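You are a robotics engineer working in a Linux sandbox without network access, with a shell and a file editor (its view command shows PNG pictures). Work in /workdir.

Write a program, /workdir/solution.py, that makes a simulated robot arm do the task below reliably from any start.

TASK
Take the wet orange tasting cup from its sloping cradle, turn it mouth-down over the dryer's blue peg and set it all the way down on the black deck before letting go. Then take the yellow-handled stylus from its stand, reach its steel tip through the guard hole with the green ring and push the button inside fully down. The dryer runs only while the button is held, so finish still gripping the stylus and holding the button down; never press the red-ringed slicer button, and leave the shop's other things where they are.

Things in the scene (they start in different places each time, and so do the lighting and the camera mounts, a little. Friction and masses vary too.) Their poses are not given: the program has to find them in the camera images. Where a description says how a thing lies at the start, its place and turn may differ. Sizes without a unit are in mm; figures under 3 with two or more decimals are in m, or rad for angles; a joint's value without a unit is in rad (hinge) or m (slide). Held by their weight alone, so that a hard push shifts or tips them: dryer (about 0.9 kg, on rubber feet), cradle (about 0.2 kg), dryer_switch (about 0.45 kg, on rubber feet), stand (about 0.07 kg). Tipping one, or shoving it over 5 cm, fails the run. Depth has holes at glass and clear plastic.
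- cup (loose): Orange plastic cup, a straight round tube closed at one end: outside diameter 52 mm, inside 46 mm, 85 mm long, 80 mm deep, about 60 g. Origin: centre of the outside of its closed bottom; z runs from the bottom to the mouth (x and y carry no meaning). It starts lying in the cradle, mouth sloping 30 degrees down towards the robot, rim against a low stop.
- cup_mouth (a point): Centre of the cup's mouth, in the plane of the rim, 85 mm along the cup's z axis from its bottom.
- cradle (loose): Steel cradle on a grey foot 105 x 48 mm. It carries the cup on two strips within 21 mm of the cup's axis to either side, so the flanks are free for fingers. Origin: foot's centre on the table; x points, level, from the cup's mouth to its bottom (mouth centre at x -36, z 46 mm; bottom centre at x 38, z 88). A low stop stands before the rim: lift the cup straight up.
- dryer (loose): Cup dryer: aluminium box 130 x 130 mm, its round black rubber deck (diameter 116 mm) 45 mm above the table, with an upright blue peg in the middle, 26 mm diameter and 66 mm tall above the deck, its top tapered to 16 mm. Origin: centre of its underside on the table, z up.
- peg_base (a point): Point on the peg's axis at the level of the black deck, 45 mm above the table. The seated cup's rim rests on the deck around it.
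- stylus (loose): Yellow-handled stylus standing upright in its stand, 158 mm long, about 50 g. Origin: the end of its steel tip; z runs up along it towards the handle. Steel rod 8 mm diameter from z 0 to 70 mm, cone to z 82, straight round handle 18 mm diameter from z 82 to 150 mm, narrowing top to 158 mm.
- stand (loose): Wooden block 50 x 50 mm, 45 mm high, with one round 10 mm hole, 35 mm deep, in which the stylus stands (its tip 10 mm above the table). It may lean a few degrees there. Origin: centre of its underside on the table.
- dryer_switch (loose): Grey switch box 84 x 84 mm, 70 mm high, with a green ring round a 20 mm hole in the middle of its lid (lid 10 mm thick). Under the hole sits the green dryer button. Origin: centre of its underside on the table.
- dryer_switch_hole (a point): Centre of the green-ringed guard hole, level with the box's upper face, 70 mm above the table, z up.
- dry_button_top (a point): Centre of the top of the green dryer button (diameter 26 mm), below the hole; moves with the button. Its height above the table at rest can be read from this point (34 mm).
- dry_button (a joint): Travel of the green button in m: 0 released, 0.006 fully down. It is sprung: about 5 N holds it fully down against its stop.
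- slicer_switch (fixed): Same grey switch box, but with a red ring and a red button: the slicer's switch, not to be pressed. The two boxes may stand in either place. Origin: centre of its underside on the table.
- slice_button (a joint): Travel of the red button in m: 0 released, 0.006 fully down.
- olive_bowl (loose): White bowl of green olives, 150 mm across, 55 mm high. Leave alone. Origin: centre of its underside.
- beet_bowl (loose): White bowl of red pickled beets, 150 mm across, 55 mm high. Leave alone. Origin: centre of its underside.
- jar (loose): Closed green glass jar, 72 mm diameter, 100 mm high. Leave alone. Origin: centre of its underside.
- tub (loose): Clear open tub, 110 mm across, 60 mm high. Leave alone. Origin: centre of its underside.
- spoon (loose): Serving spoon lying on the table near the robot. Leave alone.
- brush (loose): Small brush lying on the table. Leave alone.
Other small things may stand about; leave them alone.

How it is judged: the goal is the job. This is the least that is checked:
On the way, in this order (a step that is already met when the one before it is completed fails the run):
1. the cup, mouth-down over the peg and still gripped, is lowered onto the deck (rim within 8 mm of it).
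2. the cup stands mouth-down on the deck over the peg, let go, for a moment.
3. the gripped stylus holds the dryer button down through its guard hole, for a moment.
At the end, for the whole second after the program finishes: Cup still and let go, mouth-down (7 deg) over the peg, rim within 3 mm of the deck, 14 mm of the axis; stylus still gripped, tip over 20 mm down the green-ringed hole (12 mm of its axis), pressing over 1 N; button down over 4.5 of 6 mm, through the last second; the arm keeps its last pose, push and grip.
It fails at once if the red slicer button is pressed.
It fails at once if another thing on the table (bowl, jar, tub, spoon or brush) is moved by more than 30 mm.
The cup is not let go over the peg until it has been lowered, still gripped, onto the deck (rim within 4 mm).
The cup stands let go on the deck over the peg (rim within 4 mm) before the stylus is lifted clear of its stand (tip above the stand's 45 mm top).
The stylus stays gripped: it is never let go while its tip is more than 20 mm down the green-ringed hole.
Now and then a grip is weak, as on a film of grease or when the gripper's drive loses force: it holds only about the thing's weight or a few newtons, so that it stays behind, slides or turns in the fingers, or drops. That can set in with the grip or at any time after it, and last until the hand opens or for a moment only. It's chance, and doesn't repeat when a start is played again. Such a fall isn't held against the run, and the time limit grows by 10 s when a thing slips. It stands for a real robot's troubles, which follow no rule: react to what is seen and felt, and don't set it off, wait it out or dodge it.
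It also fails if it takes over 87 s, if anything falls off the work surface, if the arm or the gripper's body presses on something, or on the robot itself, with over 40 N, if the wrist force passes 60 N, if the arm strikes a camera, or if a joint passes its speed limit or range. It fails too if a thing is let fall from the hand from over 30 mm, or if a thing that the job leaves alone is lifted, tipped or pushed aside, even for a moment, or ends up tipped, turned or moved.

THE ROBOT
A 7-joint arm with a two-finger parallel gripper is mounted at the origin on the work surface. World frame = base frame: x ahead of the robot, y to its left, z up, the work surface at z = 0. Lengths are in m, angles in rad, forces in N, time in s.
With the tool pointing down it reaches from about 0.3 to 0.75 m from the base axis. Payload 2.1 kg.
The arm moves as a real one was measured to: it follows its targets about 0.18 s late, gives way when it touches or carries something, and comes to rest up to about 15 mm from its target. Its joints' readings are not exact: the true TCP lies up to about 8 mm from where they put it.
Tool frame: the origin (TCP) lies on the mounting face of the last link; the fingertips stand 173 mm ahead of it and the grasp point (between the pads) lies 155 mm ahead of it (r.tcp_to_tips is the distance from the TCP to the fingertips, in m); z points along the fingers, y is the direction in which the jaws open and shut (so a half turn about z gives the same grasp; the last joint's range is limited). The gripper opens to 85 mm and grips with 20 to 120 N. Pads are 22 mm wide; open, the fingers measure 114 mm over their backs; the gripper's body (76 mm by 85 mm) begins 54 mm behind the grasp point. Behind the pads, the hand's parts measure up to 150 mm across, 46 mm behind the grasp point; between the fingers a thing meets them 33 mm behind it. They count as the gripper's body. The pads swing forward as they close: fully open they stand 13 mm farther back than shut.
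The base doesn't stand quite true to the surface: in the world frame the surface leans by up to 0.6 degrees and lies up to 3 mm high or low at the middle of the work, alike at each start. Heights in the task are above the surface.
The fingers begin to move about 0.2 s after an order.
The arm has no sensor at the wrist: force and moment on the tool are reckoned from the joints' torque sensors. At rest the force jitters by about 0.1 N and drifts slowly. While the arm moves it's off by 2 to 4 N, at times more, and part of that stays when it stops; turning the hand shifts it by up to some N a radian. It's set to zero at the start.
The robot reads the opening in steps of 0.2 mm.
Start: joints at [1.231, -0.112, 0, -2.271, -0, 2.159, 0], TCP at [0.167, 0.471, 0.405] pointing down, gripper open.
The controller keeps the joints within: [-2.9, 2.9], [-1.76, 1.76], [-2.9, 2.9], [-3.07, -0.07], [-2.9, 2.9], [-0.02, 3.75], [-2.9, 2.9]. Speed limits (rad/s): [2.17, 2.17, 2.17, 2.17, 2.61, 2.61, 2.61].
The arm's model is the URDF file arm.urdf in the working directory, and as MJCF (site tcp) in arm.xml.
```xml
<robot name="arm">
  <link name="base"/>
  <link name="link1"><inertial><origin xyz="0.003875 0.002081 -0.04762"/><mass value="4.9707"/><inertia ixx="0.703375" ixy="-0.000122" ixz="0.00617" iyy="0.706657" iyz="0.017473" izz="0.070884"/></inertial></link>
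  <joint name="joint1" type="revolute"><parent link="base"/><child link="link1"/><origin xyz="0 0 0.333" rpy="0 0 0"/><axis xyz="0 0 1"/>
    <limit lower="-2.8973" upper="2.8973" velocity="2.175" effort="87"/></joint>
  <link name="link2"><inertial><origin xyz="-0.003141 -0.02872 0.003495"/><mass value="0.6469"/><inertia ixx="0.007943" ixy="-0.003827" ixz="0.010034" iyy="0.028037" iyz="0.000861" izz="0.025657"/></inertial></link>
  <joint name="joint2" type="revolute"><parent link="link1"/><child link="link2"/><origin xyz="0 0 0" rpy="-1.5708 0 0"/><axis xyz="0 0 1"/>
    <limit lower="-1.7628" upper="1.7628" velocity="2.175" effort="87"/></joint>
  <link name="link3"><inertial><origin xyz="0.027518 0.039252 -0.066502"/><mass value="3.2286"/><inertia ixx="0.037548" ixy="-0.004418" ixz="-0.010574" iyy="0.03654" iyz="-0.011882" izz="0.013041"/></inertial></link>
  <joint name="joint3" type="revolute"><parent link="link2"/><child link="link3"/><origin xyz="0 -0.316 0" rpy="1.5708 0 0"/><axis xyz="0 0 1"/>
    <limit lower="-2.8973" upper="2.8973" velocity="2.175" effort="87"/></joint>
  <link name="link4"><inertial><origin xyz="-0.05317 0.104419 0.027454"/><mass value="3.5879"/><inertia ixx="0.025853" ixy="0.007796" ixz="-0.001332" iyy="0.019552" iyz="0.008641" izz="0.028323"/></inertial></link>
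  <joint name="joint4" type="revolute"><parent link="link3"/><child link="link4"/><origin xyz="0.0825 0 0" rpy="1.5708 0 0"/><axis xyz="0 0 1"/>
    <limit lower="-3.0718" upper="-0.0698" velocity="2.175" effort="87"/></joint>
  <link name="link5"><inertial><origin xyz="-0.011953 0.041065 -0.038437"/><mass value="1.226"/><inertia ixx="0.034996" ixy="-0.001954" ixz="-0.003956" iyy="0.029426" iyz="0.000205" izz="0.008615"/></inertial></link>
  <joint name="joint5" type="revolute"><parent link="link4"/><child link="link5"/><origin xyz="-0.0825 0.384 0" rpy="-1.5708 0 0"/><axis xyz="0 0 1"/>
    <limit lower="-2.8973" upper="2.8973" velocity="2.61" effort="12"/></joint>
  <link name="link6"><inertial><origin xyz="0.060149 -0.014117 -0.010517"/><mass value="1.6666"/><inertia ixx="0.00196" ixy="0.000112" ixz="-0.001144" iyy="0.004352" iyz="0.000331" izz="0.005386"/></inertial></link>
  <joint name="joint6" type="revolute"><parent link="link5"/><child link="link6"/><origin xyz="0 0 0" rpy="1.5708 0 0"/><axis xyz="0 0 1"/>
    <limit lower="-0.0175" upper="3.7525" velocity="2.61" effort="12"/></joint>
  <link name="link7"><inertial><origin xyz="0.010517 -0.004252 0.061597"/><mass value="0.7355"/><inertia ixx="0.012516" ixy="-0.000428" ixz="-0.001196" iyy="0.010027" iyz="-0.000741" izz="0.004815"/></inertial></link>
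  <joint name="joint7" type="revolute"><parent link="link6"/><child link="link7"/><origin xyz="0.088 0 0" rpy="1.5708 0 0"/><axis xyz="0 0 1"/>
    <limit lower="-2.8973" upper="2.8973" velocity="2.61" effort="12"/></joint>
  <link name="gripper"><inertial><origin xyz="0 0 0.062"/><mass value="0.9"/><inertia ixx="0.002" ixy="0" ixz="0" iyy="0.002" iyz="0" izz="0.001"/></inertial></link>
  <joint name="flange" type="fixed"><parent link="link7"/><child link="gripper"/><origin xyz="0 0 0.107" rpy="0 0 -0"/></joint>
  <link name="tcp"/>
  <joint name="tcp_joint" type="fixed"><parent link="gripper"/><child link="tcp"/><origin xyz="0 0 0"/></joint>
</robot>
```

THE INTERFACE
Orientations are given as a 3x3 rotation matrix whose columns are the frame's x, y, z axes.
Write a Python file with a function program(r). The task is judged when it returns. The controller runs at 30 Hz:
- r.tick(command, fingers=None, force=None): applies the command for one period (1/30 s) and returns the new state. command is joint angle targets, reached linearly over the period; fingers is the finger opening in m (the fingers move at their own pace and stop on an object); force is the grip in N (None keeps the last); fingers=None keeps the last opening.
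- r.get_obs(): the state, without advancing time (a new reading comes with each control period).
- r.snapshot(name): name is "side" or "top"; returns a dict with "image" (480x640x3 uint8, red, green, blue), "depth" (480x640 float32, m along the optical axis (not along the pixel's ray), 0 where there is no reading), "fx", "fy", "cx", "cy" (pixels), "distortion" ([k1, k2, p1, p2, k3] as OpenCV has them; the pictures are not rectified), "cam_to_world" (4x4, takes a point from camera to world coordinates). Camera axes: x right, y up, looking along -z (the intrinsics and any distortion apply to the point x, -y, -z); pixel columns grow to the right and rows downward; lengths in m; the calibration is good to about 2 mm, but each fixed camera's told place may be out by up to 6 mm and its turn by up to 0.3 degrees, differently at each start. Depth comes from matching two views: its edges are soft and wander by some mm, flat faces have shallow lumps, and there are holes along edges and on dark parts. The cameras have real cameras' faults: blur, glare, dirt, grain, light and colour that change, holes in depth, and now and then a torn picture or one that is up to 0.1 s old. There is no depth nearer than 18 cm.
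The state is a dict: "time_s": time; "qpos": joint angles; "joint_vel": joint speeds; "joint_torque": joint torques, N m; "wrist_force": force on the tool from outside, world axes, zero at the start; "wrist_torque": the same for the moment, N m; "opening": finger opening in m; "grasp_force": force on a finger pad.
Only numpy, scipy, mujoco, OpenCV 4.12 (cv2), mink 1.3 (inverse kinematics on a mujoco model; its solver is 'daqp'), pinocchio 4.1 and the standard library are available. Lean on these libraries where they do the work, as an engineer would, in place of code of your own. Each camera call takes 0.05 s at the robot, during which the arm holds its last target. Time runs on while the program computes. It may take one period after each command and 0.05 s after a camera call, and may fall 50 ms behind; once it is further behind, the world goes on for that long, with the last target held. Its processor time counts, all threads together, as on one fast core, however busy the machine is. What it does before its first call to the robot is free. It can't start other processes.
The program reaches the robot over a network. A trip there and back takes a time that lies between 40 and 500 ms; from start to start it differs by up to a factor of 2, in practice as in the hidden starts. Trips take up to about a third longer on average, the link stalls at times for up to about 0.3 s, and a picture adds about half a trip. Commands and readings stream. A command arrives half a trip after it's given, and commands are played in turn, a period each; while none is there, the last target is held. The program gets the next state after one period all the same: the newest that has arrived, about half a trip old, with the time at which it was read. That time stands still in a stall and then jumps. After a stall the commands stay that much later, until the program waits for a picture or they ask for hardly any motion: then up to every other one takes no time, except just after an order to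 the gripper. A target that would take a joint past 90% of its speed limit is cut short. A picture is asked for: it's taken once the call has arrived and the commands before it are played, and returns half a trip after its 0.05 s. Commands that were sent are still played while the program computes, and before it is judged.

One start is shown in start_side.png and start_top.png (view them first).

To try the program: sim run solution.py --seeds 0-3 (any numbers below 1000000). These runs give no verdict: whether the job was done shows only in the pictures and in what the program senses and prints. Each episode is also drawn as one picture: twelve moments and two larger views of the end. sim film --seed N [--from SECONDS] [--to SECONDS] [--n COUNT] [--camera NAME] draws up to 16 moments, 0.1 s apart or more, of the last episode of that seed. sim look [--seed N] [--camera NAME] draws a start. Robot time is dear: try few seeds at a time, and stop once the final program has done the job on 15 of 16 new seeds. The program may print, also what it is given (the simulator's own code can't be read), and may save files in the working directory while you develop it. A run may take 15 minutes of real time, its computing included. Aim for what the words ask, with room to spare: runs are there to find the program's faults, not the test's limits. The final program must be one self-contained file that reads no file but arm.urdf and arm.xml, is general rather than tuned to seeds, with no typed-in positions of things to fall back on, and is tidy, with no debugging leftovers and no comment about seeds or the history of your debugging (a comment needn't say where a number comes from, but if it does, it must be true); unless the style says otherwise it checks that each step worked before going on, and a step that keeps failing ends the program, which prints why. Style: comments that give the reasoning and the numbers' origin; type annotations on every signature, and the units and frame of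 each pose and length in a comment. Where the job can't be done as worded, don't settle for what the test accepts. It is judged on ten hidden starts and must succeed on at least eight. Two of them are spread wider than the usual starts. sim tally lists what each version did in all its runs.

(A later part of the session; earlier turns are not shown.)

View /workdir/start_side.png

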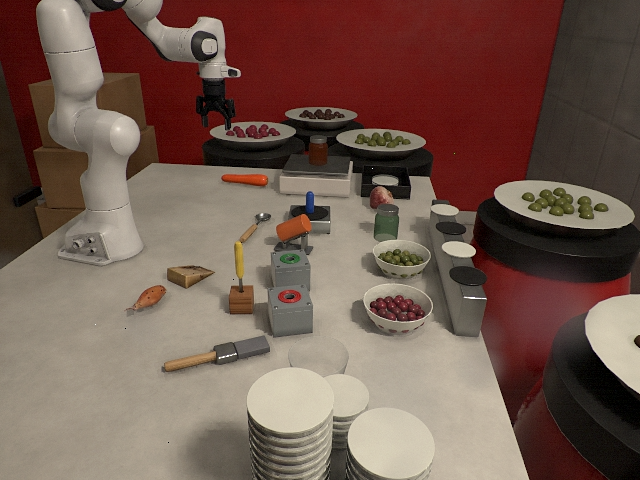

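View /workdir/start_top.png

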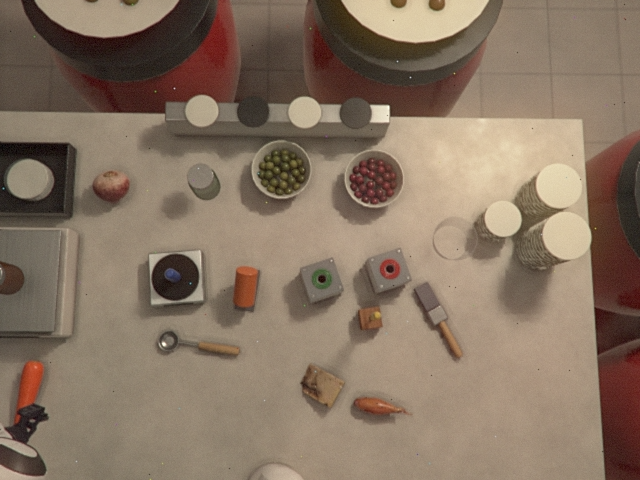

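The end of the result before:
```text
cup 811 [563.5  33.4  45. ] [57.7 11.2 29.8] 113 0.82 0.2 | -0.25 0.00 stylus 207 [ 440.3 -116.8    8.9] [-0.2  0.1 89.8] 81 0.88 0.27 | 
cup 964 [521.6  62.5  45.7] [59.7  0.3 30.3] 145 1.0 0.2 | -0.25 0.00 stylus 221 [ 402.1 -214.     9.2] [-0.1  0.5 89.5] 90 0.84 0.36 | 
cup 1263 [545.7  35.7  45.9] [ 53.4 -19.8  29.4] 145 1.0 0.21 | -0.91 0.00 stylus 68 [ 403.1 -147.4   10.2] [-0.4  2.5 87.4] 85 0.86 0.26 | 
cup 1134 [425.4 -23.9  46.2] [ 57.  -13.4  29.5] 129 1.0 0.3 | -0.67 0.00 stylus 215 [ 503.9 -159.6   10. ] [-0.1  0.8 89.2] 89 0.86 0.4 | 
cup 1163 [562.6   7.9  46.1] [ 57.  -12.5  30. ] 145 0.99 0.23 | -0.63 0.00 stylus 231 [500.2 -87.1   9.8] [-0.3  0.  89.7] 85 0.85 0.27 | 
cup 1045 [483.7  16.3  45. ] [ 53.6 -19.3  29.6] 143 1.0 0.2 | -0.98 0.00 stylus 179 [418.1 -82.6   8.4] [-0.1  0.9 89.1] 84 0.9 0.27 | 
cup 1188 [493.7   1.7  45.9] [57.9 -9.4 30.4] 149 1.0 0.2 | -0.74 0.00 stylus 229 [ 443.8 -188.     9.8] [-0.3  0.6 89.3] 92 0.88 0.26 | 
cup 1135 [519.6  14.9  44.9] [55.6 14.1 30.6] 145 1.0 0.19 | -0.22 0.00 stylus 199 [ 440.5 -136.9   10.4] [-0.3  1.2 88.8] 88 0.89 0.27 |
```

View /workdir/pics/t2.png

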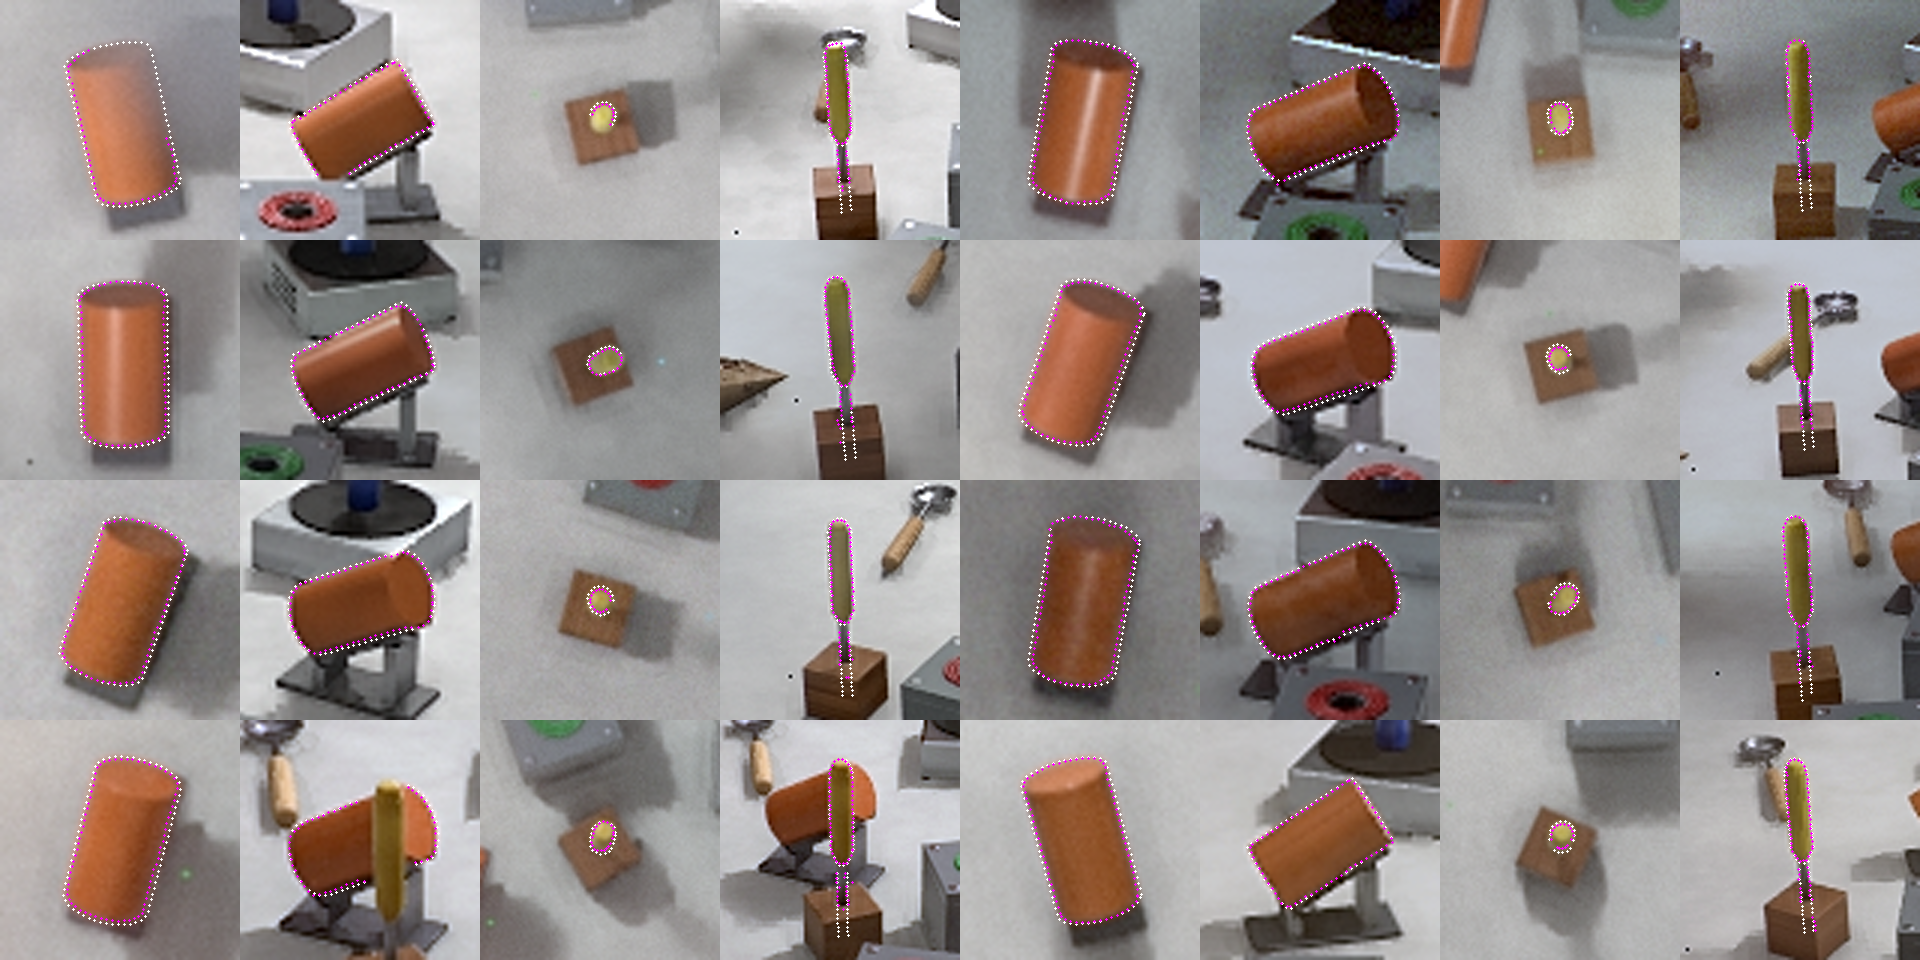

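```bash
cd /workdir; python - <<'E'
s=open('dev/c_things.py').read()
s=s.replace("purity=0.22","purity=0.16")
s=s.replace('''    guesses += [starts[0], rough[0][1]]
''','''    guesses.append(rough[0][1])
''')
s=s.replace('''    fits = [fit_outline(views, thing.parts, g, g @ pose_of(thing.middle), [0.01] * 3 + [0.15, 0.15, 0], (7, 5, 3, 2, 2))
            for g in guesses]
    fit = max(fits, key=lambda f: f.hits * f.share * (f.pose[2, 3] > -0.01))
''','''    # Standing upright is tried too, and kept to unless the edges clearly say otherwise: a lean
    # towards the side camera shows only faintly, and would else follow the noise.
    fits = [fit_outline(views, thing.parts, guess, guess @ pose_of(thing.middle), [0.01] * 3 + [lean, lean, 0], WIDE)
            for guess, lean in [(starts[0], 0.025)] + [(g, 0.15) for g in guesses]]
    merits = np.array([f.merit * (f.pose[2, 3] > -0.01) for f in fits])
    fit = fits[0] if merits[0] >= 0.9 * merits.max() else fits[merits.argmax()]
''')
s=s.replace("doubt, (7, 5, 3, 2, 2))","doubt, WIDE)").replace("slipped.hits * slipped.share > 1.15 * fit.hits * fit.share","slipped.merit > 1.15 * fit.merit").replace("(8, 5, 3, 2))","WIDE)").replace("(7, 4, 2, 2))","WIDE)").replace("doubt, (4, 3, 2, 2))","doubt, NARROW)")
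open('dev/c_things.py','w').write(s)
s=open('dev/b_vision.py').read()
s=s.replace('''    share: float  # these, as a share of the outline that is in sight
''','''    share: float  # these, as a share of the outline that is in sight

    @property
    def merit(self) -> float:
        """A figure for choosing between fits of one thing."""
        return self.hits * self.share
''')
s=s.replace("too wide or too narrow\n","too wide or too narrow\nWIDE, NARROW = (8, 5, 3, 2, 2), (4, 3, 2, 2)  # pixels searched, round by round; one is about 2.4 mm\n").replace("reaches: Sequence[float] = (5, 3, 2, 2)","reaches: Sequence[float]").replace("self.depth[...]","self.depth")
open('dev/b_vision.py','w').write(s)

s=open('dev/d_arm.py').read()
a=s.index("JOINT_SPRING ="); b=s.index("class Kinematics")
s=s[:a]+'''JOINT_SPRING = np.array([40.0, 30.0, 50.0, 25.0, 35.0, 25.0, 10.0])  # N m / rad
JOINT_DAMPER = np.array([6.9, 7.3, 6.7, 6.7, 3.6, 2.6, 1.5])  # N m s / rad
TCP_SPRING = np.array([344.0] * 3 + [14.5] * 3)  # N / m, N m / rad
TCP_DAMPER = np.array([27.0] * 3 + [2.0] * 3)  # N s / m, N m s / rad
FRICTION = np.array([0.63, 1.05, 0.77, 1.10, 1.00, 0.47, 0.52])  # N m
JOINT_BIAS = np.array([-0.01, -0.78, 0.14, 0.56, 0.13, 0.17, -0.13])  # N m
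TCP_BIAS = np.array([0.0, 0.0, -1.7, 0.0, 0.0, 0.0])  # N, N m
INERTIA_SHARE = 0.84

# True angle less reading (rad). Fitted to pictures of the fingertips in many postures; it belongs
# to the arm and came out alike in separate sessions. What is left is measured in each run.
JOINT_ERROR = np.array([0.8, 7.2, 1.4, 0.5, 6.7, -8.4, 0.9]) * 1e-3


'''+s[b:]
s=s.replace("FRICTION_SKEW","JOINT_BIAS").replace("(jacobian @ speed) + wrench","(jacobian @ speed) + TCP_BIAS + wrench")
s=s.replace('''from_xml_path("arm.xml")
''','''from_xml_path("arm.xml")
        self.model.qpos0[:] = -JOINT_ERROR  # so that every joint angle in this file is a reading
''')
s=s.replace('''    def path(self, start: Array, end: Array) -> CubicSpline:
        """Joint angles (rad) over 0..1 that carry the grasp point along a straight line. The hand
        turns as it would if the joints were blended evenly, which keeps clear of wrist flips."""''','''    def cramped(self, q: Array) -> bool:
        """Whether joint angles (rad) are near a limit or fold the arm against itself."""
        self.state.update(q)
        low, high = self.model.jnt_range.T
        wrist = self.state.data.body("link5").xpos
        # The forearm meets the shoulder when the wrist is about 0.2 m from the base's axis, and
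        # the hand nears the forearm as joint 6 closes.
        return bool(min((q - low).min(), (high - q).min()) < 0.08 or np.hypot(*wrist[:2]) < 0.26 or q[5] < 1.0)

    def path(self, start: Array, end: Array, arch: float = 0.0) -> CubicSpline:
        """Joint angles (rad) over 0..1 that carry the grasp point along a line, raised in the middle
        by `arch` (m). The hand turns as if the joints were blended evenly, which avoids wrist flips."""''')
s=s.replace('''        shares = np.linspace(0, 1, 3 + int(8 * np.abs(end - start).max()))''','''        shares = np.linspace(0, 1, 4 + int(8 * np.abs(end - start).max() + 60 * arch))''')
s=s.replace('''            q = self.solve(pose_of(a + share * (b - a), self.hand(blend)[:3, :3]), blend)
            if q is None:
                raise StepFailed("the arm has no straight path to its next pose")''','''            point = a + share * (b - a) + 4 * share * (1 - share) * arch * UP
            q = self.solve(pose_of(point, self.hand(blend)[:3, :3]), blend)
            if q is None or self.cramped(q):
                raise StepFailed("the arm has no path to its next pose")''')
s=s.replace("< 1e-4:","< 5e-5:")
s+='''class Arm:
    """The real arm and gripper. Poses here are the HAND's, in the table frame."""

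    def __init__(self, robot: Any, kinematics: Kinematics, base: Array, delay: float) -> None:
        self.robot = robot
        self.kinematics = kinematics
        self.base = base  # pose of the robot's base frame
        self.delay = delay  # s from giving a command to reading its effect
        self.state = robot.get_obs()
        self.q = self.state["qpos"].copy()  # rad: where the joints are meant to be
        self.sliding = np.zeros(7)
        self.wrench = np.zeros(6)  # N, N m to be exerted at the TCP, base axes
        self.fingers, self.grip_force = OPEN, 20.0  # m, N

    def at(self, q: Array) -> Array:
        """The hand's pose at joint angles q (rad)."""
        return self.base @ self.kinematics.hand(q)

    @property
    def hand(self) -> Array:
        """The hand's pose by the latest reading."""
        return self.at(self.state["qpos"])

    @property
    def holding(self) -> bool:
        """Whether something keeps the closing fingers apart."""
        return self.fingers == 0 and self.state["opening"] > 0.005

    @property
    def lift_force(self) -> float:
        """The upward force (N) on the hand. Its zero wanders, so only changes in it mean anything."""
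        return float(self.state["wrist_force"][2])

    def posture(self, hand: Array) -> Array | None:
        """Comfortable joint angles (rad) for a hand pose, or None."""
        q = self.kinematics.posture(np.linalg.solve(self.base, hand))
        return None if q is None or self.kinematics.cramped(q) else q

    def nearby(self, hand: Array, seed: Array) -> Array:
        """Joint angles (rad) close to the seed for a hand pose."""
        q = self.kinematics.solve(np.linalg.solve(self.base, hand), seed)
        if q is None:
            raise StepFailed("the pose is out of the arm's reach")
        return q

    def tick(self, speed: Array = STILL, acceleration: Array = STILL) -> None:
        """One control period at self.q, with the joints' speed (rad/s) and acceleration (rad/s^2)."""
        command = self.kinematics.lead(self.q, speed, acceleration, self.sliding, self.wrench)
        self.state = self.robot.tick(command, self.fingers, self.grip_force)

    def wait(self, seconds: float) -> None:
        """Hold the pose."""
        for _ in range(round(seconds * RATE)):
            self.tick()

    def wait_until_steady(self, key: str, tolerance: float, patience: float) -> None:
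        """Hold until a reading has stayed within the tolerance for 0.1 s, or `patience` (s) is over.
        The reading's own clock is used, so that a stalled link is not mistaken for rest."""
        since = self.state
        for _ in range(round(patience * RATE)):
            self.tick()
            if np.abs(self.state[key] - since[key]).max() > tolerance:
                since = self.state
            elif self.state["time_s"] - since["time_s"] >= 0.099:
                return

    def settle(self) -> None:
        """Let the joints creep the last bit, then leave them to their friction until they read still."""
        self.wait(0.13)
        self.sliding = STILL
        self.wait(self.delay)
        self.wait_until_steady("qpos", 4e-4, 1.5)

    def follow(self, path: CubicSpline, speed: float, stop: Callable[[], bool] | None = None) -> bool:
        """Run along a path at a mean speed (m/s) of at most `speed`. False if `stop` cut it short."""
        knots = path(np.linspace(0, 1, 9))
        length = np.linalg.norm(np.diff([self.at(q)[:3, 3] for q in knots], axis=0), axis=1).sum()
        # The smooth profile peaks at 1.9 times its mean, so 0.8 rad/s keeps joints under 70 % of their limit.
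        ticks = int(RATE * (0.35 + max(length / speed, np.abs(np.diff(knots, axis=0)).sum(axis=0).max() / 0.8)))
        seconds = ticks / RATE
        for t in np.arange(1, ticks + 1) / ticks:
            share = t ** 3 * (10 - 15 * t + 6 * t * t)
            pace = 30 * (t * (1 - t)) ** 2 / seconds
            gain = 60 * t * (1 - t) * (1 - 2 * t) / seconds ** 2
            self.q, slope = path(share), path(share, 1)
            self.sliding = np.clip(slope / 0.002, -1, 1)  # a joint with under 2 mrad to go is led less
            self.tick(slope * pace, slope * gain + path(share, 2) * pace ** 2)
            if stop is not None and stop():
                # Fall back to where the arm really is, so that it does not go on pushing.
                self.q, self.sliding = self.state["qpos"].copy(), STILL
                return False
        return True

    def move(self, hand: Array, speed: float = 0.15, stop: Callable[[], bool] | None = None) -> bool:
        """Go straight to a nearby pose at a mean speed (m/s). False if `stop` cut it short."""
        return self.follow(self.kinematics.path(self.q, self.nearby(hand, self.q)), speed, stop)

    def trim(self, hand: Array) -> None:
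        """Come to rest at a pose close by, with one more move if the readings are over 1.5 mm off."""
        self.settle()
        if np.linalg.norm((self.hand - hand)[:3, 3]) > 0.0015:
            self.correct(hand)

    def correct(self, hand: Array) -> None:
        """Make a small move from rest. It starts from the reading, so friction is led the right way."""
        self.q = self.state["qpos"].copy()
        self.move(hand, 0.05)
        self.settle()

    def set_fingers(self, opening: float, force: float) -> None:
        """Send the fingers to an opening (m) with a force (N), and wait until they have stopped."""
        self.fingers, self.grip_force = opening, force
        self.wait(self.delay + 0.35)  # they start 0.2 s after the order
        self.wait_until_steady("opening", 3e-4, 2.0)

    def push(self, point: Array, force: float) -> None:
        """Exert from now on a downward force (N) at a point (m, table frame) that the hand carries."""
        lever = point - apply(self.hand, -GRASP_POINT * UP)
        self.wrench = np.r_[-force * UP, np.cross(lever, -force * UP)]


'''
s=s.replace("OPEN = 0.085  # m\n","OPEN = 0.085  # m\nSTILL = np.zeros(7)\n")
open('dev/d_arm.py','w').write(s)
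E
cat > dev/e_plan.py <<'E'
# ---------------------------------------------------------------------------------- planning

FINGERTIP = 0.0184  # m ahead of the grasp point when shut
HALF_TURN = pose_of([0, 0, 0], np.diag([-1.0, -1.0, 1.0]))  # about the fingers: the same grasp

# The shut fingertips' outline (m, HAND frame), fitted to pictures; the knuckles hide the rest.
TIPS = Part(np.array([[sx * x, sy * y, z] for sx in (-1, 1) for sy in (-1, 1) for x, y, z in (
    (0.0098, 0.0053, 0.0176), (0.0061, 0.0136, 0.0087), (0.0098, 0.0053, -0.019), (0.0061, 0.0141, -0.019))]),
    "dark", (-0.010, 1.0))
WRIST = np.array([[-0.09, -0.09, -0.33], [0.09, 0.09, -GRASP_POINT]])  # m, HAND frame, generous


def fingertip_reach(opening: float) -> float:
    """How far (m) the fingertips are ahead of the grasp point at an opening (m). Each rides on a
    swinging link, whose sizes here give the stated 13 mm between open and shut."""
    return FINGERTIP - 0.0572 + float(np.sqrt(0.0575 ** 2 - (opening / 2 - 0.0057) ** 2))


def hand_boxes(opening: float) -> list[Array]:
    """Boxes ([low, high]; m, HAND frame) round the gripper at an opening (m); the fingers come first."""
    tip, y = fingertip_reach(opening), opening / 2
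    root = tip - 0.0375
    finger = np.array([[-0.011, y, root], [0.011, y + 0.0145, tip]])
    knuckle = np.array([[-0.018, y, -0.06], [0.018, min(y + 0.035, 0.075), root]])
    return [finger, np.sort(finger * [1, -1, 1], axis=0), knuckle, np.sort(knuckle * [1, -1, 1], axis=0),
            np.array([[-0.020, -0.075, -0.10], [0.020, 0.075, -0.04]]),
            np.array([[-0.038, -0.043, -GRASP_POINT], [0.038, 0.043, -0.054]])]


def clearance(pose: Array, boxes: Sequence[Array], obstacles: Array) -> float:
    """The least distance (m) from boxes, given in the pose's frame, to points (n, 3; table frame)."""
    local = (obstacles - pose[:3, 3]) @ pose[:3, :3]
    return min(float(np.linalg.norm(local - np.clip(local, *box), axis=1).min(initial=1.0)) for box in boxes)


def lowest(pose: Array, boxes: Sequence[Array]) -> float:
    """The height (m) of the lowest corner of boxes given in the pose's frame."""
    return float(apply(pose, np.vstack([corners(box) for box in boxes]))[:, 2].min())


def hull_points(thing: Thing, pose: Array) -> Array:
    """Points (m, in the pose's parent frame) on the thing's surface, to stand for it as an obstacle."""
    return apply(pose, lathe(*[(z, thing.radius) for z in np.linspace(0, thing.stretch[1], 8)])[::2])


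def grasps(thing: Thing, pose: Array) -> Iterator[tuple[Array, float]]:
    """Hand poses that grip a thing from above with level jaws, each with a cost for its slant.

    The slant is the angle between the fingers and the thing's axis, and so the hand's lean once the
    thing is upright. For the cup 45 degrees is best: the wrist can take that, and the top camera
    sees past the hand. The stylus is best held in line, since it is to be pushed along its axis.
    """
    best, slants = (45, (25, 35, 45, 55, 65)) if thing is CUP else (0, (0, 25, 45, 55, 65))
    down = -pose[:3, 2]
    if down[2] < -0.97:  # within 14 degrees of upright: any side will do
        sides = [np.array([np.cos(a), np.sin(a), 0]) for a in np.arange(24) * np.pi / 12]
    else:
        sides = [np.array([*down[:2], 0])]
    for side in sides:
        y = np.cross(side, down if len(sides) > 1 else UP)
        y /= np.linalg.norm(y)
        for slant in slants:
            z = turn(y * np.radians(slant)) @ down
            if z[2] > -0.5:
                continue
            hand = pose_of(apply(pose, thing.grip_at * UP), np.column_stack([np.cross(y, z), y, z]))
            if thing is CUP:  # 5 mm nearer the fingertips makes the 33 mm behind the grasp point 38
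                hand = shifted(hand, -0.005 * z)
            # For something lying on the table, draw back until the fingertips pass 1.5 mm over it.
            hand = shifted(hand, z * max(0.0015 - lowest(hand, hand_boxes(2 * thing.radius)[:2]), 0) / z[2])
            yield hand, abs(slant - best) / 20
            yield hand @ HALF_TURN, abs(slant - best) / 20


def blindness(hand: Array, cameras: dict[str, Camera]) -> float:
    """A cost for how badly the cameras could measure what the hand holds at this pose."""
    sights = {name: camera.pose[:3, 3] - hand[:3, 3] for name, camera in cameras.items()}
    if hand[2, 2] < -0.95:
        # An upright hand hides everything from above. The side camera should then look along the
        # jaws: it cannot tell distance, and that is the direction in which the jaws centre things.
        return 4 * abs(hand[:3, 0] @ sights["side"]) / float(np.linalg.norm(sights["side"]))
    return sum(3 * max(0.0, 0.9 - angle_between(-hand[:3, 2], sight)) for sight in sights.values())


def effort(q: Array, start: Array) -> float:
    """A cost for joint angles (rad): the way there from `start`, and a wrist that is nearly straight
    (joint 6 near pi) or a last joint near its stop, where corrections have little room."""
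    return float(0.3 * np.abs(q - start).max() + 2 * max(q[5] - 2.8, 0) + 2 * max(abs(q[6]) - 2.4, 0))


def crowding(gap: float) -> float:
    """A cost for passing an obstacle at a distance (m): none from 20 mm, forbidding under 3 mm."""
    return np.inf if gap < 0.003 else 6 * max(1 - gap / 0.02, 0) ** 2


E
cat > dev/f_job.py <<'E'
# --------------------------------------------------------------------------------------- job

TRIES = 5  # per step
STAND_OFF = 0.065  # m back along the fingers from a grasp: the fingertips are then clear of the thing
HOVER = 0.012  # m between a carried thing and the peg's top or the lid, while it is being lined up
PRESS = 11.0  # N: the button needs 5, and the arm's springs give up 4 if the stylus slides 6 mm


class Job:
    """The task from start to end."""

    def __init__(self, robot: Any) -> None:
        kinematics = Kinematics()
        self.robot = robot
        shots: dict[str, list[dict[str, Any]]] = {"top": [], "side": []}
        clock = []
        for name in ["top", "side"] * 3:
            shots[name].append(robot.snapshot(name))
            clock.append(robot.get_obs()["time_s"])
        self.scene = survey(shots)
        # A picture takes a little over one trip on the link, which is how late readings are too.
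        self.arm = Arm(robot, kinematics, pose_of([0, 0, 0], self.scene.lean), float(np.median(np.diff(clock))))
        self.park = self.arm.q.copy()  # rad: here the arm hides nothing
        self.views = self.scene.views  # the latest pictures with the work in sight

        # At the start nothing else of either colour stands as high: the wooden stand is 45 mm
        # high, the olives about 60. What else has the colour is noted, to be ignored later.
        self.poses: dict[str, Array] = {}  # where each thing last rested
        self.lookalikes: dict[str, cKDTree] = {}
        for thing, floor in ((CUP, STAND_HEIGHT + 0.01), (STYLUS, 0.085)):
            points = self.coloured(thing, self.views)
            pose = self.poses[thing.name] = locate(thing, self.views, between(points, floor, 0.18))
            self.lookalikes[thing.name] = cKDTree(points[surface_gap(thing, pose, points) > 0.012])
        self.clutter = self.find_clutter()  # points (m, table frame) on everything but cup and stylus
        self.in_hand = np.eye(4)  # pose of the carried thing in the HAND frame

    # ------------------------------------------------------------------------------- looking

    def look(self, names: Sequence[str] = ("top", "side")) -> list[View]:
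        """Fresh views, with the gripper's pixels marked."""
        shots = [self.robot.snapshot(name) for name in names]
        self.arm.state = self.robot.get_obs()
        views = [View(self.scene.cameras[name], [shot]) for name, shot in zip(names, shots)]
        for view in views:
            view.cover([apply(self.arm.hand, corners(box)) for box in hand_boxes(self.arm.state["opening"])])
        return views

    @staticmethod
    def coloured(thing: Thing, views: Sequence[View]) -> Array:
        """The points (m, table frame) that have the thing's colour."""
        return np.vstack([view.coloured(thing.parts[0].colour, thing.purity) for view in views])

    def find_clutter(self) -> Array:
        """Points (m, table frame) on top of everything but the cup and the stylus, seen from above."""
        top = self.views[0]
        mask = np.zeros(top.depth.shape, np.uint8)
        for thing in (CUP, STYLUS):
            pixels = top.camera.project(hull_points(thing, self.poses[thing.name]))
            cv2.fillConvexPoly(mask, cv2.convexHull(pixels.round().astype(np.int32)), 1)
        mask = cv2.dilate(mask, np.ones((9, 9), np.uint8))  # depth smears over 4 pixels
        points = top.points[::2, ::2][mask[::2, ::2] == 0].astype(float)
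        # Lower than 12 mm is the table's noise; higher than 0.21 m is the parked arm.
        return between(points[(points[:, 0] > 0.2) & (np.hypot(points[:, 0], points[:, 1]) < 0.95)], 0.012, 0.21)

    def obstacles(self, near: Array, but: Thing | None) -> Array:
        """Points (m, table frame) on all things but one, within 0.3 m of a point seen from above."""
        points = np.vstack([self.clutter] + [hull_points(t, self.poses[t.name]) for t in (CUP, STYLUS) if t is not but])
        return points[np.linalg.norm(points[:, :2] - near[:2], axis=1) < 0.3]

    def find_again(self, thing: Thing) -> None:
        """Park the empty hand and find where a thing has got to."""
        self.travel(self.park, None)
        self.arm.settle()
        self.views = self.look()
        points = self.coloured(thing, self.views)
        points = points[self.lookalikes[thing.name].query(points)[0] > 0.008]
        if thing is STYLUS:
            points = points[surface_gap(CUP, self.poses[CUP.name], points) > 0.01]
        self.poses[thing.name] = locate(thing, self.views, between(points, -0.01, 0.21), [self.poses[thing.name]])
        self.clutter = self.find_clutter()

    def measure_held(self, thing: Thing) -> Array:
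        """Measure the thing in the resting hand, note its place there and return its pose."""
        for _ in range(3):
            upright = self.arm.hand[2, 2] < -0.95  # then the wrist is in the top camera's way
            views = self.look(("side",) if upright else ("top", "side"))
            self.require_grip(thing)
            fit = locate_held(thing, views, self.arm.hand, self.arm.hand @ self.in_hand)
            if fit.share > 0.6 and fit.hits >= 20:
                if thing is CUP and end_is_open(views, fit.pose) > 0.4:
                    fit.pose = reversed_pose(CUP, fit.pose)
                self.in_hand = np.linalg.solve(self.arm.hand, fit.pose)
                return fit.pose
        raise StepFailed(f"the {thing.name} cannot be made out in the hand")

    def calibrate(self, near: Array) -> None:
        """Show the shut fingertips to both cameras close to a point (m, table frame), and shift the
        base's pose so that the joint readings put them where they are seen."""
        arm = self.arm
        arm.fingers, arm.grip_force = 0.0, 20.0
        for q in self.showing_postures(near):
            self.travel(q, None)
            arm.settle()
            views = [View(camera, [self.robot.snapshot(name)]) for name, camera in self.scene.cameras.items()]
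            hand = arm.hand
            fit = fit_outline(views, [TIPS], hand, pose_of(hand[:3, 3]), [0.01] * 3 + [0] * 3, WIDE)
            each = [fit_outline([v], [TIPS], fit.pose, fit.pose, [1e-4] * 3 + [0] * 3, (2,)) for v in views]
            if all(f.share > 0.7 and f.hits >= 10 for f in each):
                arm.base = shifted(arm.base, (fit.pose - hand)[:3, 3])
                return
        raise StepFailed("the fingertips cannot be made out")

    def showing_postures(self, near: Array) -> Iterator[Array]:
        """Up to three postures (rad) with the fingertips near a point (m, table frame), clear of
        everything, and in sight of both cameras against a light ground."""
        steps = np.arange(-0.18, 0.181, 0.03)
        spots = np.array([[near[0] + x, near[1] + y, z] for x in steps for y in steps for z in (0.13, 0.17, 0.21)])
        spots = spots[np.abs(np.hypot(spots[:, 0], spots[:, 1]) - 0.5) < 0.12]
        costs = 3 * np.linalg.norm(spots - near, axis=1)
        window = np.ones((25, 25), np.uint8)  # pixels: the tips, and their error before calibration
        for view in self.views:
            pixels = view.camera.project(spots)
            darkest = -sample(cv2.dilate(view.signal("dark"), window), pixels)
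            hidden = sample(cv2.erode(view.nearest, window), pixels) < view.camera.local(spots)[:, 2] + 0.03
            costs += 3 * np.maximum(0.75 - darkest, 0) + 10 * hidden
        obstacles, boxes = self.obstacles(near, None), hand_boxes(0.0) + [WRIST]
        used: list[Array] = []
        for spot in spots[np.argsort(costs)]:
            if any(np.linalg.norm(spot - u) < 0.05 for u in used):
                continue
            # Leaning 35 degrees takes the wrist out of the top camera's way.
            hands = [pose_of(spot, turn(yaw * UP) @ turn([0, np.radians(145), 0])) @ flip
                     for yaw in np.radians(np.arange(-90, 91, 30)) for flip in (np.eye(4), HALF_TURN)]
            options = [(blindness(h, self.scene.cameras) + effort(q, self.arm.q), q) for h in hands
                       if clearance(h, boxes, obstacles) > 0.035 and (q := self.arm.posture(h)) is not None]
            if options:
                yield min(options, key=lambda option: option[0])[1]
                used.append(spot)
                if len(used) == 3:
                    return

    # -------------------------------------------------------------------------------- moving

    def require_grip(self, thing: Thing) -> None:
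        """Fail the step if the fingers have shut on nothing."""
        if not self.arm.holding:
            raise StepFailed(f"the {thing.name} has slipped out of the fingers")

    def travel(self, q: Array, carried: Thing | None) -> None:
        """Go to joint angles (rad) on the lowest arch that clears everything on the way."""
        arm = self.arm
        boxes = hand_boxes(arm.state["opening"]) + hand_boxes(max(arm.fingers, arm.state["opening"] * arm.holding)) + [WRIST]

        def gap(q: Array) -> float:
            hand = arm.at(q)
            obstacles = self.obstacles(hand[:3, 3], carried)
            least = min(clearance(hand, boxes, obstacles), lowest(hand, boxes))
            if carried is not None:
                box = np.array([[-carried.radius] * 2 + [0], [carried.radius] * 2 + [carried.stretch[1]]])
                least = min(least, clearance(hand @ self.in_hand, [box], obstacles))
            return least

        # 30 mm is wanted, tapering at each end to whatever there is there.
        shares = np.linspace(0, 1, 13)[1:-1]
        wanted = np.minimum(0.03, np.minimum(gap(arm.q) + 0.06 * shares, gap(q) + 0.06 * (1 - shares)) - 0.003)
        for arch in (0.0, 0.03, 0.06, 0.1, 0.15, 0.22):
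            try:
                path = arm.kinematics.path(arm.q, q, arch)
            except StepFailed:
                continue
            if all(gap(path(share)) >= least for share, least in zip(shares, wanted)):
                if carried is None:
                    arm.follow(path, 0.3)
                else:
                    arm.follow(path, 0.2, lambda: not arm.holding)
                    self.require_grip(carried)
                return
        raise StepFailed("there is no clear way for the arm")

    def hand_for(self, origin: Array, axis: Array = UP) -> Array:
        """The hand pose, turned least from the present one, that puts the carried thing's origin at
        a point (m, table frame) and its axis along a direction."""
        held = self.arm.hand @ self.in_hand
        return pose_of(origin, swing(held[:3, 2], axis) @ held[:3, :3]) @ np.linalg.inv(self.in_hand)

    def lower(self, hand: Array, speed: float, limit: float) -> bool:
        """Go down to a hand pose and rest. False if the force rose by `limit` (N) on the way or the
        hand stayed over 3 mm short, that is, if it met something."""
        arm = self.arm
        arm.q = arm.state["qpos"].copy()
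        before, gripping = arm.lift_force, arm.holding
        arrived = arm.move(hand, speed, lambda: arm.lift_force - before > limit or arm.holding != gripping)
        arm.settle()
        return arrived and arm.hand[2, 3] - hand[2, 3] < 0.003

    def let_go(self, thing: Thing) -> None:
        """Open the fingers and draw the hand back along them."""
        arm = self.arm
        arm.set_fingers(min(2 * thing.radius + 0.033, OPEN), 20.0)
        arm.move(arm.hand @ pose_of(-STAND_OFF * UP))

    # --------------------------------------------------------------------------------- steps

    def pick(self, thing: Thing) -> None:
        """Grip a thing where it rests, lift it clear and see that it came along."""
        arm, pose = self.arm, self.poses[thing.name]
        obstacles = self.obstacles(pose[:3, 3], thing)
        best: tuple[float, Array, Array, float] | None = None
        for hand, cost in sorted(grasps(thing, pose), key=lambda grasp: grasp[1]):
            if thing is STYLUS or pose[2, 2] > 0.97:
                cost += blindness(hand, self.scene.cameras)
            if (best is not None and cost > best[0]) or (q := arm.posture(hand)) is None:
                continue
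            for spare, extra in ((0.033, 0.0), (0.014, 1.0)):  # m; open less only where it is tight
                opening = min(2 * thing.radius + spare, OPEN)
                boxes = hand_boxes(opening) + [WRIST]
                gap = min(clearance(hand, boxes, obstacles), clearance(hand @ pose_of(-0.035 * UP), boxes, obstacles),
                          lowest(hand, boxes[2:]))
                total = cost + extra + effort(q, arm.q) + crowding(gap)
                if total < (np.inf if best is None else best[0]):
                    best = total, hand, q, opening
        if best is None:
            raise StepFailed(f"the {thing.name} lies where the hand cannot grip it")
        _, hand, q, arm.fingers = best

        arm.grip_force = 20.0
        self.travel(arm.nearby(hand @ pose_of(-STAND_OFF * UP), q), None)
        arm.settle()
        before = arm.lift_force
        if not arm.move(hand, 0.08, lambda: arm.lift_force - before > 8):
            raise StepFailed(f"the hand met something on its way to the {thing.name}")
        arm.trim(hand)
        arm.set_fingers(0.0, thing.grip_force)
        if abs(arm.state["opening"] - 2 * thing.radius) > 0.004:
            width = arm.state["opening"]
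            self.let_go(thing)
            raise StepFailed(f"the fingers shut to {1000 * width:.0f} mm, which is not the {thing.name}'s width")

        # The jaws have centred it and squared it up.
        gripped = np.linalg.solve(arm.hand, pose)
        axis = gripped[:3, 2] * [1, 0, 1]
        grip_point = apply(gripped, thing.grip_at * UP) * [1, 0, 1]
        self.in_hand = pose_of(grip_point, swing(gripped[:3, 2], axis) @ gripped[:3, :3]) @ pose_of(-thing.grip_at * UP)
        rest = arm.hand @ self.in_hand

        # Straight up; along its own axis if it stands in a hole or over the peg.
        arm.push(apply(rest, thing.middle), -thing.weight)
        arm.q = arm.state["qpos"].copy()
        arm.move(shifted(arm.hand, 0.075 * (rest[:3, 2] if rest[2, 2] > 0.9 else UP)), 0.08)
        arm.settle()
        self.require_grip(thing)
        expected = arm.hand @ self.in_hand
        seen = self.measure_held(thing)
        slid = np.linalg.norm(apply(seen, thing.middle) - apply(expected, thing.middle))
        if slid > 0.008 or angle_between(seen[:3, 2], expected[:3, 2]) > np.radians(12):
            # It is getting away. Better to put it back and grip afresh than to lose it in mid-air.
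            if self.put_back(thing, rest):
                raise StepFailed(f"the {thing.name} slipped in the fingers and was put back")

    def put_back(self, thing: Thing, rest: Array) -> bool:
        """Lower the carried thing to the pose it was taken from, and let go if it gets there."""
        arm = self.arm
        above = shifted(self.hand_for(rest[:3, 3], rest[:3, 2]), 0.045 * UP)
        self.travel(arm.nearby(above, arm.q), thing)
        arm.trim(above)
        if self.lower(self.hand_for(rest[:3, 3], rest[:3, 2]), 0.05, 5.0):
            self.let_go(thing)
            return True
        arm.move(shifted(above, 0.03 * UP), 0.08)
        arm.settle()
        return False

    def line_up(self, thing: Thing, point: Array, drop: float) -> None:
        """Bring the carried thing upright with its origin at a point (m, table frame), in a posture
        from which it can go down by `drop` (m), and correct until the cameras see it there."""
        arm = self.arm
        obstacles, boxes = self.obstacles(point, thing), hand_boxes(2 * thing.radius) + [WRIST]
        options = []
        for yaw in np.arange(24) * np.pi / 12:
            hand = nudged(self.hand_for(point), pose_of(point), np.r_[0, 0, 0, 0, 0, yaw])
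            down = shifted(hand, -drop * UP)
            if (q := arm.posture(hand)) is not None and arm.posture(down) is not None:
                cost = blindness(hand, self.scene.cameras) + effort(q, arm.q) + crowding(clearance(down, boxes, obstacles))
                options.append((cost, q))
        cost, q = min(options, key=lambda option: option[0], default=(np.inf, arm.q))
        if cost == np.inf:
            raise StepFailed(f"the arm cannot hold the {thing.name} upright over its target")
        self.travel(q, thing)
        arm.push(apply(arm.at(q) @ self.in_hand, thing.middle), -thing.weight)
        arm.settle()

        for _ in range(4):
            expected = arm.hand @ self.in_hand
            seen = self.measure_held(thing)
            if seen[2, 2] < 0:
                self.put_back(thing, reversed_pose(thing, self.poses[thing.name]))
                raise StepFailed("the cup was taken the wrong way round")
            # It must be in place, and be where the last look left it: else it is still slipping.
            steady = np.linalg.norm((seen - expected)[:3, 3]) < 0.003
            if steady and np.linalg.norm((seen[:3, 3] - point)[:2]) < 0.002 and angle_between(seen[:3, 2], UP) < 0.035:
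                return
            arm.correct(self.hand_for(point))
        raise StepFailed(f"the {thing.name} will not stay lined up")

    def seat_cup(self) -> None:
        """Lower the carried cup over the peg onto the deck, and let go once it is seen and felt there."""
        arm, peg = self.arm, self.scene.peg
        self.line_up(CUP, peg + (PEG_HEIGHT + HOVER) * UP, PEG_HEIGHT + HOVER)
        self.lower(self.hand_for(peg + 0.003 * UP), 0.06, 7.0)
        self.require_grip(CUP)
        if (arm.hand @ self.in_hand)[2, 3] > DECK_HEIGHT + 0.03:
            raise StepFailed("the cup caught on the peg")
        # Ask for 6 mm more than there is room for, which rests it on the deck with about 3 N.
        if self.lower(self.hand_for(peg - 0.006 * UP), 0.03, 7.0):
            self.lower(shifted(arm.hand, -0.008 * UP), 0.03, 7.0)  # nothing felt: it sits higher in the hand
        seen = self.measure_held(CUP)
        # Leaning up to 8 degrees on one edge of its rim, it will still drop flat.
        if not on_deck(seen, peg, 0.0035, np.radians(8)):
            raise StepFailed("the cup is not down on the deck")
        arm.q = arm.state["qpos"].copy()  # stop pressing, or the hand would jump as the fingers open
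        arm.wrench = np.zeros(6)
        self.poses[CUP.name] = seen
        self.let_go(CUP)
        arm.move(shifted(arm.at(arm.q), 0.04 * UP))
        arm.settle()
        for _ in range(2):
            self.views = self.look()
            guess = pose_of(seen[:3, 3])
            fit = fit_outline(self.views, CUP.parts, guess, guess, [0.005] * 3 + [0.05, 0.05, 0], NARROW)
            if fit.share > 0.6 and on_deck(fit.pose, peg, 0.003, np.radians(5)):
                self.poses[CUP.name] = fit.pose
                return
        raise StepFailed("the cup is not standing on the deck")

    def press_button(self) -> None:
        """Put the carried stylus through the green hole, and keep the button pushed to its stop."""
        arm, hole = self.arm, self.scene.hole
        depth = LID_HEIGHT - BUTTON_HEIGHT  # m from the lid to the button at rest
        self.line_up(STYLUS, hole + HOVER * UP, HOVER + depth + BUTTON_TRAVEL)
        # Through the lid, to 8 mm over the button. Should the tip land on the ring, try around it.
        for aside in ([0, 0], [0, 0.005], [0, -0.005], [0.005, 0], [-0.005, 0]):
            aim = hole + [*aside, 0]
            if any(aside):
                arm.correct(self.hand_for((arm.hand @ self.in_hand)[:3, 3] * [1, 1, 0] + (LID_HEIGHT + 0.005) * UP))
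                arm.correct(self.hand_for(aim + 0.005 * UP))
            self.lower(self.hand_for(aim - (depth - 0.008) * UP), 0.04, 5.0)
            self.require_grip(STYLUS)
            if self.measure_held(STYLUS)[2, 3] < LID_HEIGHT - 0.012:
                break
        else:
            raise StepFailed("the stylus does not go into the hole")

        free = arm.lift_force
        for _ in range(TRIES):
            # Go to where the button's stop is, with the push rising on the way.
            stop = aim - (depth + BUTTON_TRAVEL) * UP
            arm.q = arm.state["qpos"].copy()
            arm.move(self.hand_for(stop), 0.03)
            for force in np.linspace(0, PRESS, 12)[1:]:
                arm.push(stop, force)
                arm.tick()
            arm.wait(arm.delay)
            arm.wait_until_steady("qpos", 4e-4, 1.5)
            tip = self.measure_held(STYLUS)[:3, 3]
            # Down means seen nearer to the stop than to the button's rest, and well over its 5 N.
            if tip[2] < BUTTON_HEIGHT - BUTTON_TRAVEL / 2 and arm.lift_force - free > 7.5:
                return
        raise StepFailed("the button does not stay down")

    def back_off(self, thing: Thing) -> None:
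        """After a failed step: stop pushing, rise clear, and find the thing if it is not in the hand."""
        arm = self.arm
        arm.wrench = np.zeros(6)
        arm.settle()
        arm.q = arm.state["qpos"].copy()
        # Up until what is held, or the fingertips, would pass over the peg.
        low = (arm.hand @ self.in_hand)[2, 3] if arm.holding else arm.hand[2, 3] - 0.08
        arm.move(shifted(arm.hand, max(DECK_HEIGHT + PEG_HEIGHT + HOVER - low, 0.0) * UP), 0.1)
        arm.settle()
        if not arm.holding:
            self.find_again(thing)

    def deliver(self, thing: Thing, finish: Callable[[], None]) -> None:
        """Pick a thing up and do its step, starting over from wherever it is if anything fails."""
        self.calibrate(self.poses[thing.name][:3, 3])
        for attempt in range(TRIES):
            try:
                if attempt:
                    self.back_off(thing)
                if not self.arm.holding:
                    self.pick(thing)
                finish()
                return
            except StepFailed as reason:
                print(f"Try {attempt + 1} with the {thing.name} failed: {reason}.")
        raise StepFailed(f"the step with the {thing.name} failed {TRIES} times")


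def on_deck(cup: Array, peg: Array, height: float, lean: float) -> bool:
    """Whether a cup at this pose is over the peg (m, table frame), leans less than `lean` (rad),
    and has the lowest point of its rim within `height` (m) of the deck."""
    tilt = angle_between(cup[:3, 2], UP)
    return bool(np.linalg.norm((cup[:3, 3] - peg)[:2]) < 0.012 and tilt < lean
                and abs(cup[2, 3] - CUP.radius * np.sin(tilt) - peg[2]) < height)


def program(r: Any) -> None:
    """Do the task with the robot r; if a step keeps failing, stop and say why."""
    try:
        job = Job(r)
        job.deliver(CUP, job.seat_cup)
        print("The cup stands on the deck.")
        job.deliver(STYLUS, job.press_button)
        print("The dryer's button is held down.")
    except StepFailed as reason:
        print(f"Stopped: {reason}.")
E
cat > dev/harness.py <<'E'


# ---- development harness: logs and saves pictures
import pickle as _pk, os as _os, time as _time
np.set_printoptions(precision=1, suppress=True, linewidth=200)
_S = {}
def _t(): return f"[{_S['r'].last['time_s']:5.1f}]"
def _desc(p): return f"{p[:3,3]*1e3} ax{np.degrees(np.arcsin(np.clip(p[:3,2],-1,1)))}"
class _R:
    def __init__(s, r): s.r=r; s.log=[]; s.shots=[]; s.last={'time_s':0}; s.fits=[]; s.hook=None
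    def get_obs(s): s.last=s.r.get_obs(); return s.last
    def tick(s,c,f=None,force=None):
        if s.hook: f,force=s.hook(s,f,force)
        s.last=s.r.tick(c,f,force); s.log.append((np.array(c),s.last,f)); return s.last
    def snapshot(s,n):
        x=s.r.snapshot(n); s.shots.append((n,s.last,x)); return x
def _wrap(cls,name,after=None,before=None):
    f=getattr(cls,name)
    def g(self,*a,**k):
        if before: before(self,*a)
        o=f(self,*a,**k)
        if after: after(self,o,*a)
        return o
    setattr(cls,name,g)
_lh=locate_held
def locate_held(thing,views,hand,expected):
    f=_lh(thing,views,hand,expected); o=_S['r'].last
    print(_t(),' held',thing.name,_desc(f.pose),'vs exp',(f.pose-expected)[:3,3]*1e3,f'{np.degrees(angle_between(f.pose[:3,2],expected[:3,2])):.1f}deg',f.hits,f'{f.share:.2f} open {o["opening"]*1e3:.1f} gf {o["grasp_force"]:.0f} F',o['wrist_force'])
    _S['r'].fits.append((len(_S['r'].shots),len(views),thing.name,hand,expected,f.pose,o)); return f
_lo=locate
def locate(thing,views,points,likely=()):
    p=_lo(thing,views,points,likely); print(_t(),' locate',thing.name,_desc(p)); _S['r'].fits.append((len(_S['r'].shots),2,thing.name,None,None,p,_S['r'].last)); return p
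_wrap(Job,'__init__',lambda j,o,*a:(_S.__setitem__('job',j),print(_t(),'peg',j.scene.peg*1e3,'hole',j.scene.hole*1e3,'delay %.2f'%j.arm.delay)))
_wrap(Job,'calibrate',lambda j,o,*a:print(_t(),'calib',j.arm.base[:3,3]*1e3,'at',_desc(j.arm.hand)))
_wrap(Job,'lower',lambda j,o,h,*a:print(_t(),' lower',o,(j.arm.hand-h)[:3,3]*1e3,'F',j.arm.state['wrist_force']))
_wrap(Arm,'trim',lambda s,o,h:print(_t(),' trim',(s.hand-h)[:3,3]*1e3,_desc(h),'q',np.round(s.q,2).tolist()))
_wrap(Arm,'correct',lambda s,o,h:print(_t(),' correct',(s.hand-h)[:3,3]*1e3))
_wrap(Arm,'set_fingers',lambda s,o,*a:print(_t(),' fingers %.1f gf %.0f'%(s.state['opening']*1e3,s.state['grasp_force']),'F',s.state['wrist_force']))
_program=program
def program(r):
    R=_S['r']=_R(r); R.hook=globals().get('HOOK')
    try: _program(R)
    finally:
        print(_t(),'end F',R.last['wrist_force'])
        key=f"{R.shots[0][2]['cam_to_world'][0,3]:.5f}"; print('key',key)
        _S['out']=(key,R)
        sh=[(n,o,dict(x,depth=(x['depth']*1e4).astype(np.uint16))) for n,o,x in R.shots[:40]]
        _pk.dump((sh,R.log,R.fits),open(f'/workdir/data/run_{key}.pkl','wb'))
E
cat > dev/build.sh <<'E'
cd /workdir; cat dev/a_base.py dev/b_vision.py dev/c_things.py dev/d_arm.py dev/e_plan.py dev/f_job.py > solution.py; cat solution.py dev/harness.py > dev/run.py
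E
sh dev/build.sh
cat > dev/fake.py <<'E'
# offline dry run: planning only, on saved start pictures
import sys,pickle,time; sys.path.insert(0,'.')
from solution import *
import solution as S
np.set_printoptions(precision=2,suppress=True,linewidth=200)
class Fake:
    def __init__(s,d): s.d=d; s.t=0; s.q=np.array([1.231,-.112,0,-2.271,0,2.159,0]); s.o=.085; s.w=0; s.k=0; s.job=None; s.vmax=0
    def get_obs(s): return dict(time_s=s.t,qpos=s.q.copy(),opening=s.o,wrist_force=np.zeros(3),grasp_force=0)
    def snapshot(s,n): s.t+=.3; s.k+=1; return s.d[n][(s.k//2)%3]
    def tick(s,c,f,force):
        s.t+=1/30; q=s.job.arm.q; s.vmax=max(s.vmax,abs(q-s.q).max()*30); s.q=q.copy(); s.o=max(f,s.w if s.o>=s.w else 0); return s.get_obs()
def make(i):
    r=Fake(pickle.load(open(f'data/s{i}.pkl','rb'))); j=r.job=Job(r); j.measure_held=lambda th:j.arm.hand@j.in_hand; return r,j
def show(r,j,w,t): h=j.arm.hand; print(f'  {w:8s} t={r.t:.1f} cpu={time.process_time()-t:.2f}',h[:3,3],'z',h[:3,2],'y',h[:3,1],j.arm.q,round(r.vmax,2))
if __name__=='__main__':
  for i in range(8):
    t=time.process_time(); r,j=make(i); print(i,round(time.process_time()-t,2))
    for th,pt,drop in ((CUP,j.scene.peg+.078*UP,.078),(STYLUS,j.scene.hole+.012*UP,.054)):
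        r.w=0; j.arm.fingers=0
        t=time.process_time(); j.travel(next(j.showing_postures(j.poses[th.name][:3,3])),None); show(r,j,'show',t)
        r.w=2*th.radius; t=time.process_time(); j.pick(th); show(r,j,'pick',t)
        t=time.process_time(); j.line_up(th,pt,drop); show(r,j,'line',t)
        j.lower(j.hand_for(pt-drop*UP),.06,7)
        if th is CUP: j.poses['cup']=j.arm.hand@j.in_hand; j.let_go(th); j.arm.move(shifted(j.arm.hand,.04*UP))
E
OMP_NUM_THREADS=1 python dev/fake.py
```

```text
0 0.71
  show     t=3.9 cpu=0.04 [0.41 0.   0.17] z [-0.   -0.57 -0.82] y [ 1.  0. -0.] [ 0.42 -0.11 -0.15 -2.53 -0.71  2.12 -0.82] 0.8
Traceback (most recent call last):
  File "/workdir/dev/fake.py", line 21, in <module>
    r.w=2*th.radius; t=time.process_time(); j.pick(th); show(r,j,'pick',t)
                                            ~~~~~~^^^^
  File "/workdir/solution.py", line 1085, in pick
    raise StepFailed(f"the {thing.name} lies where the hand cannot grip it")
solution.StepFailed: the cup lies where the hand cannot grip it
```

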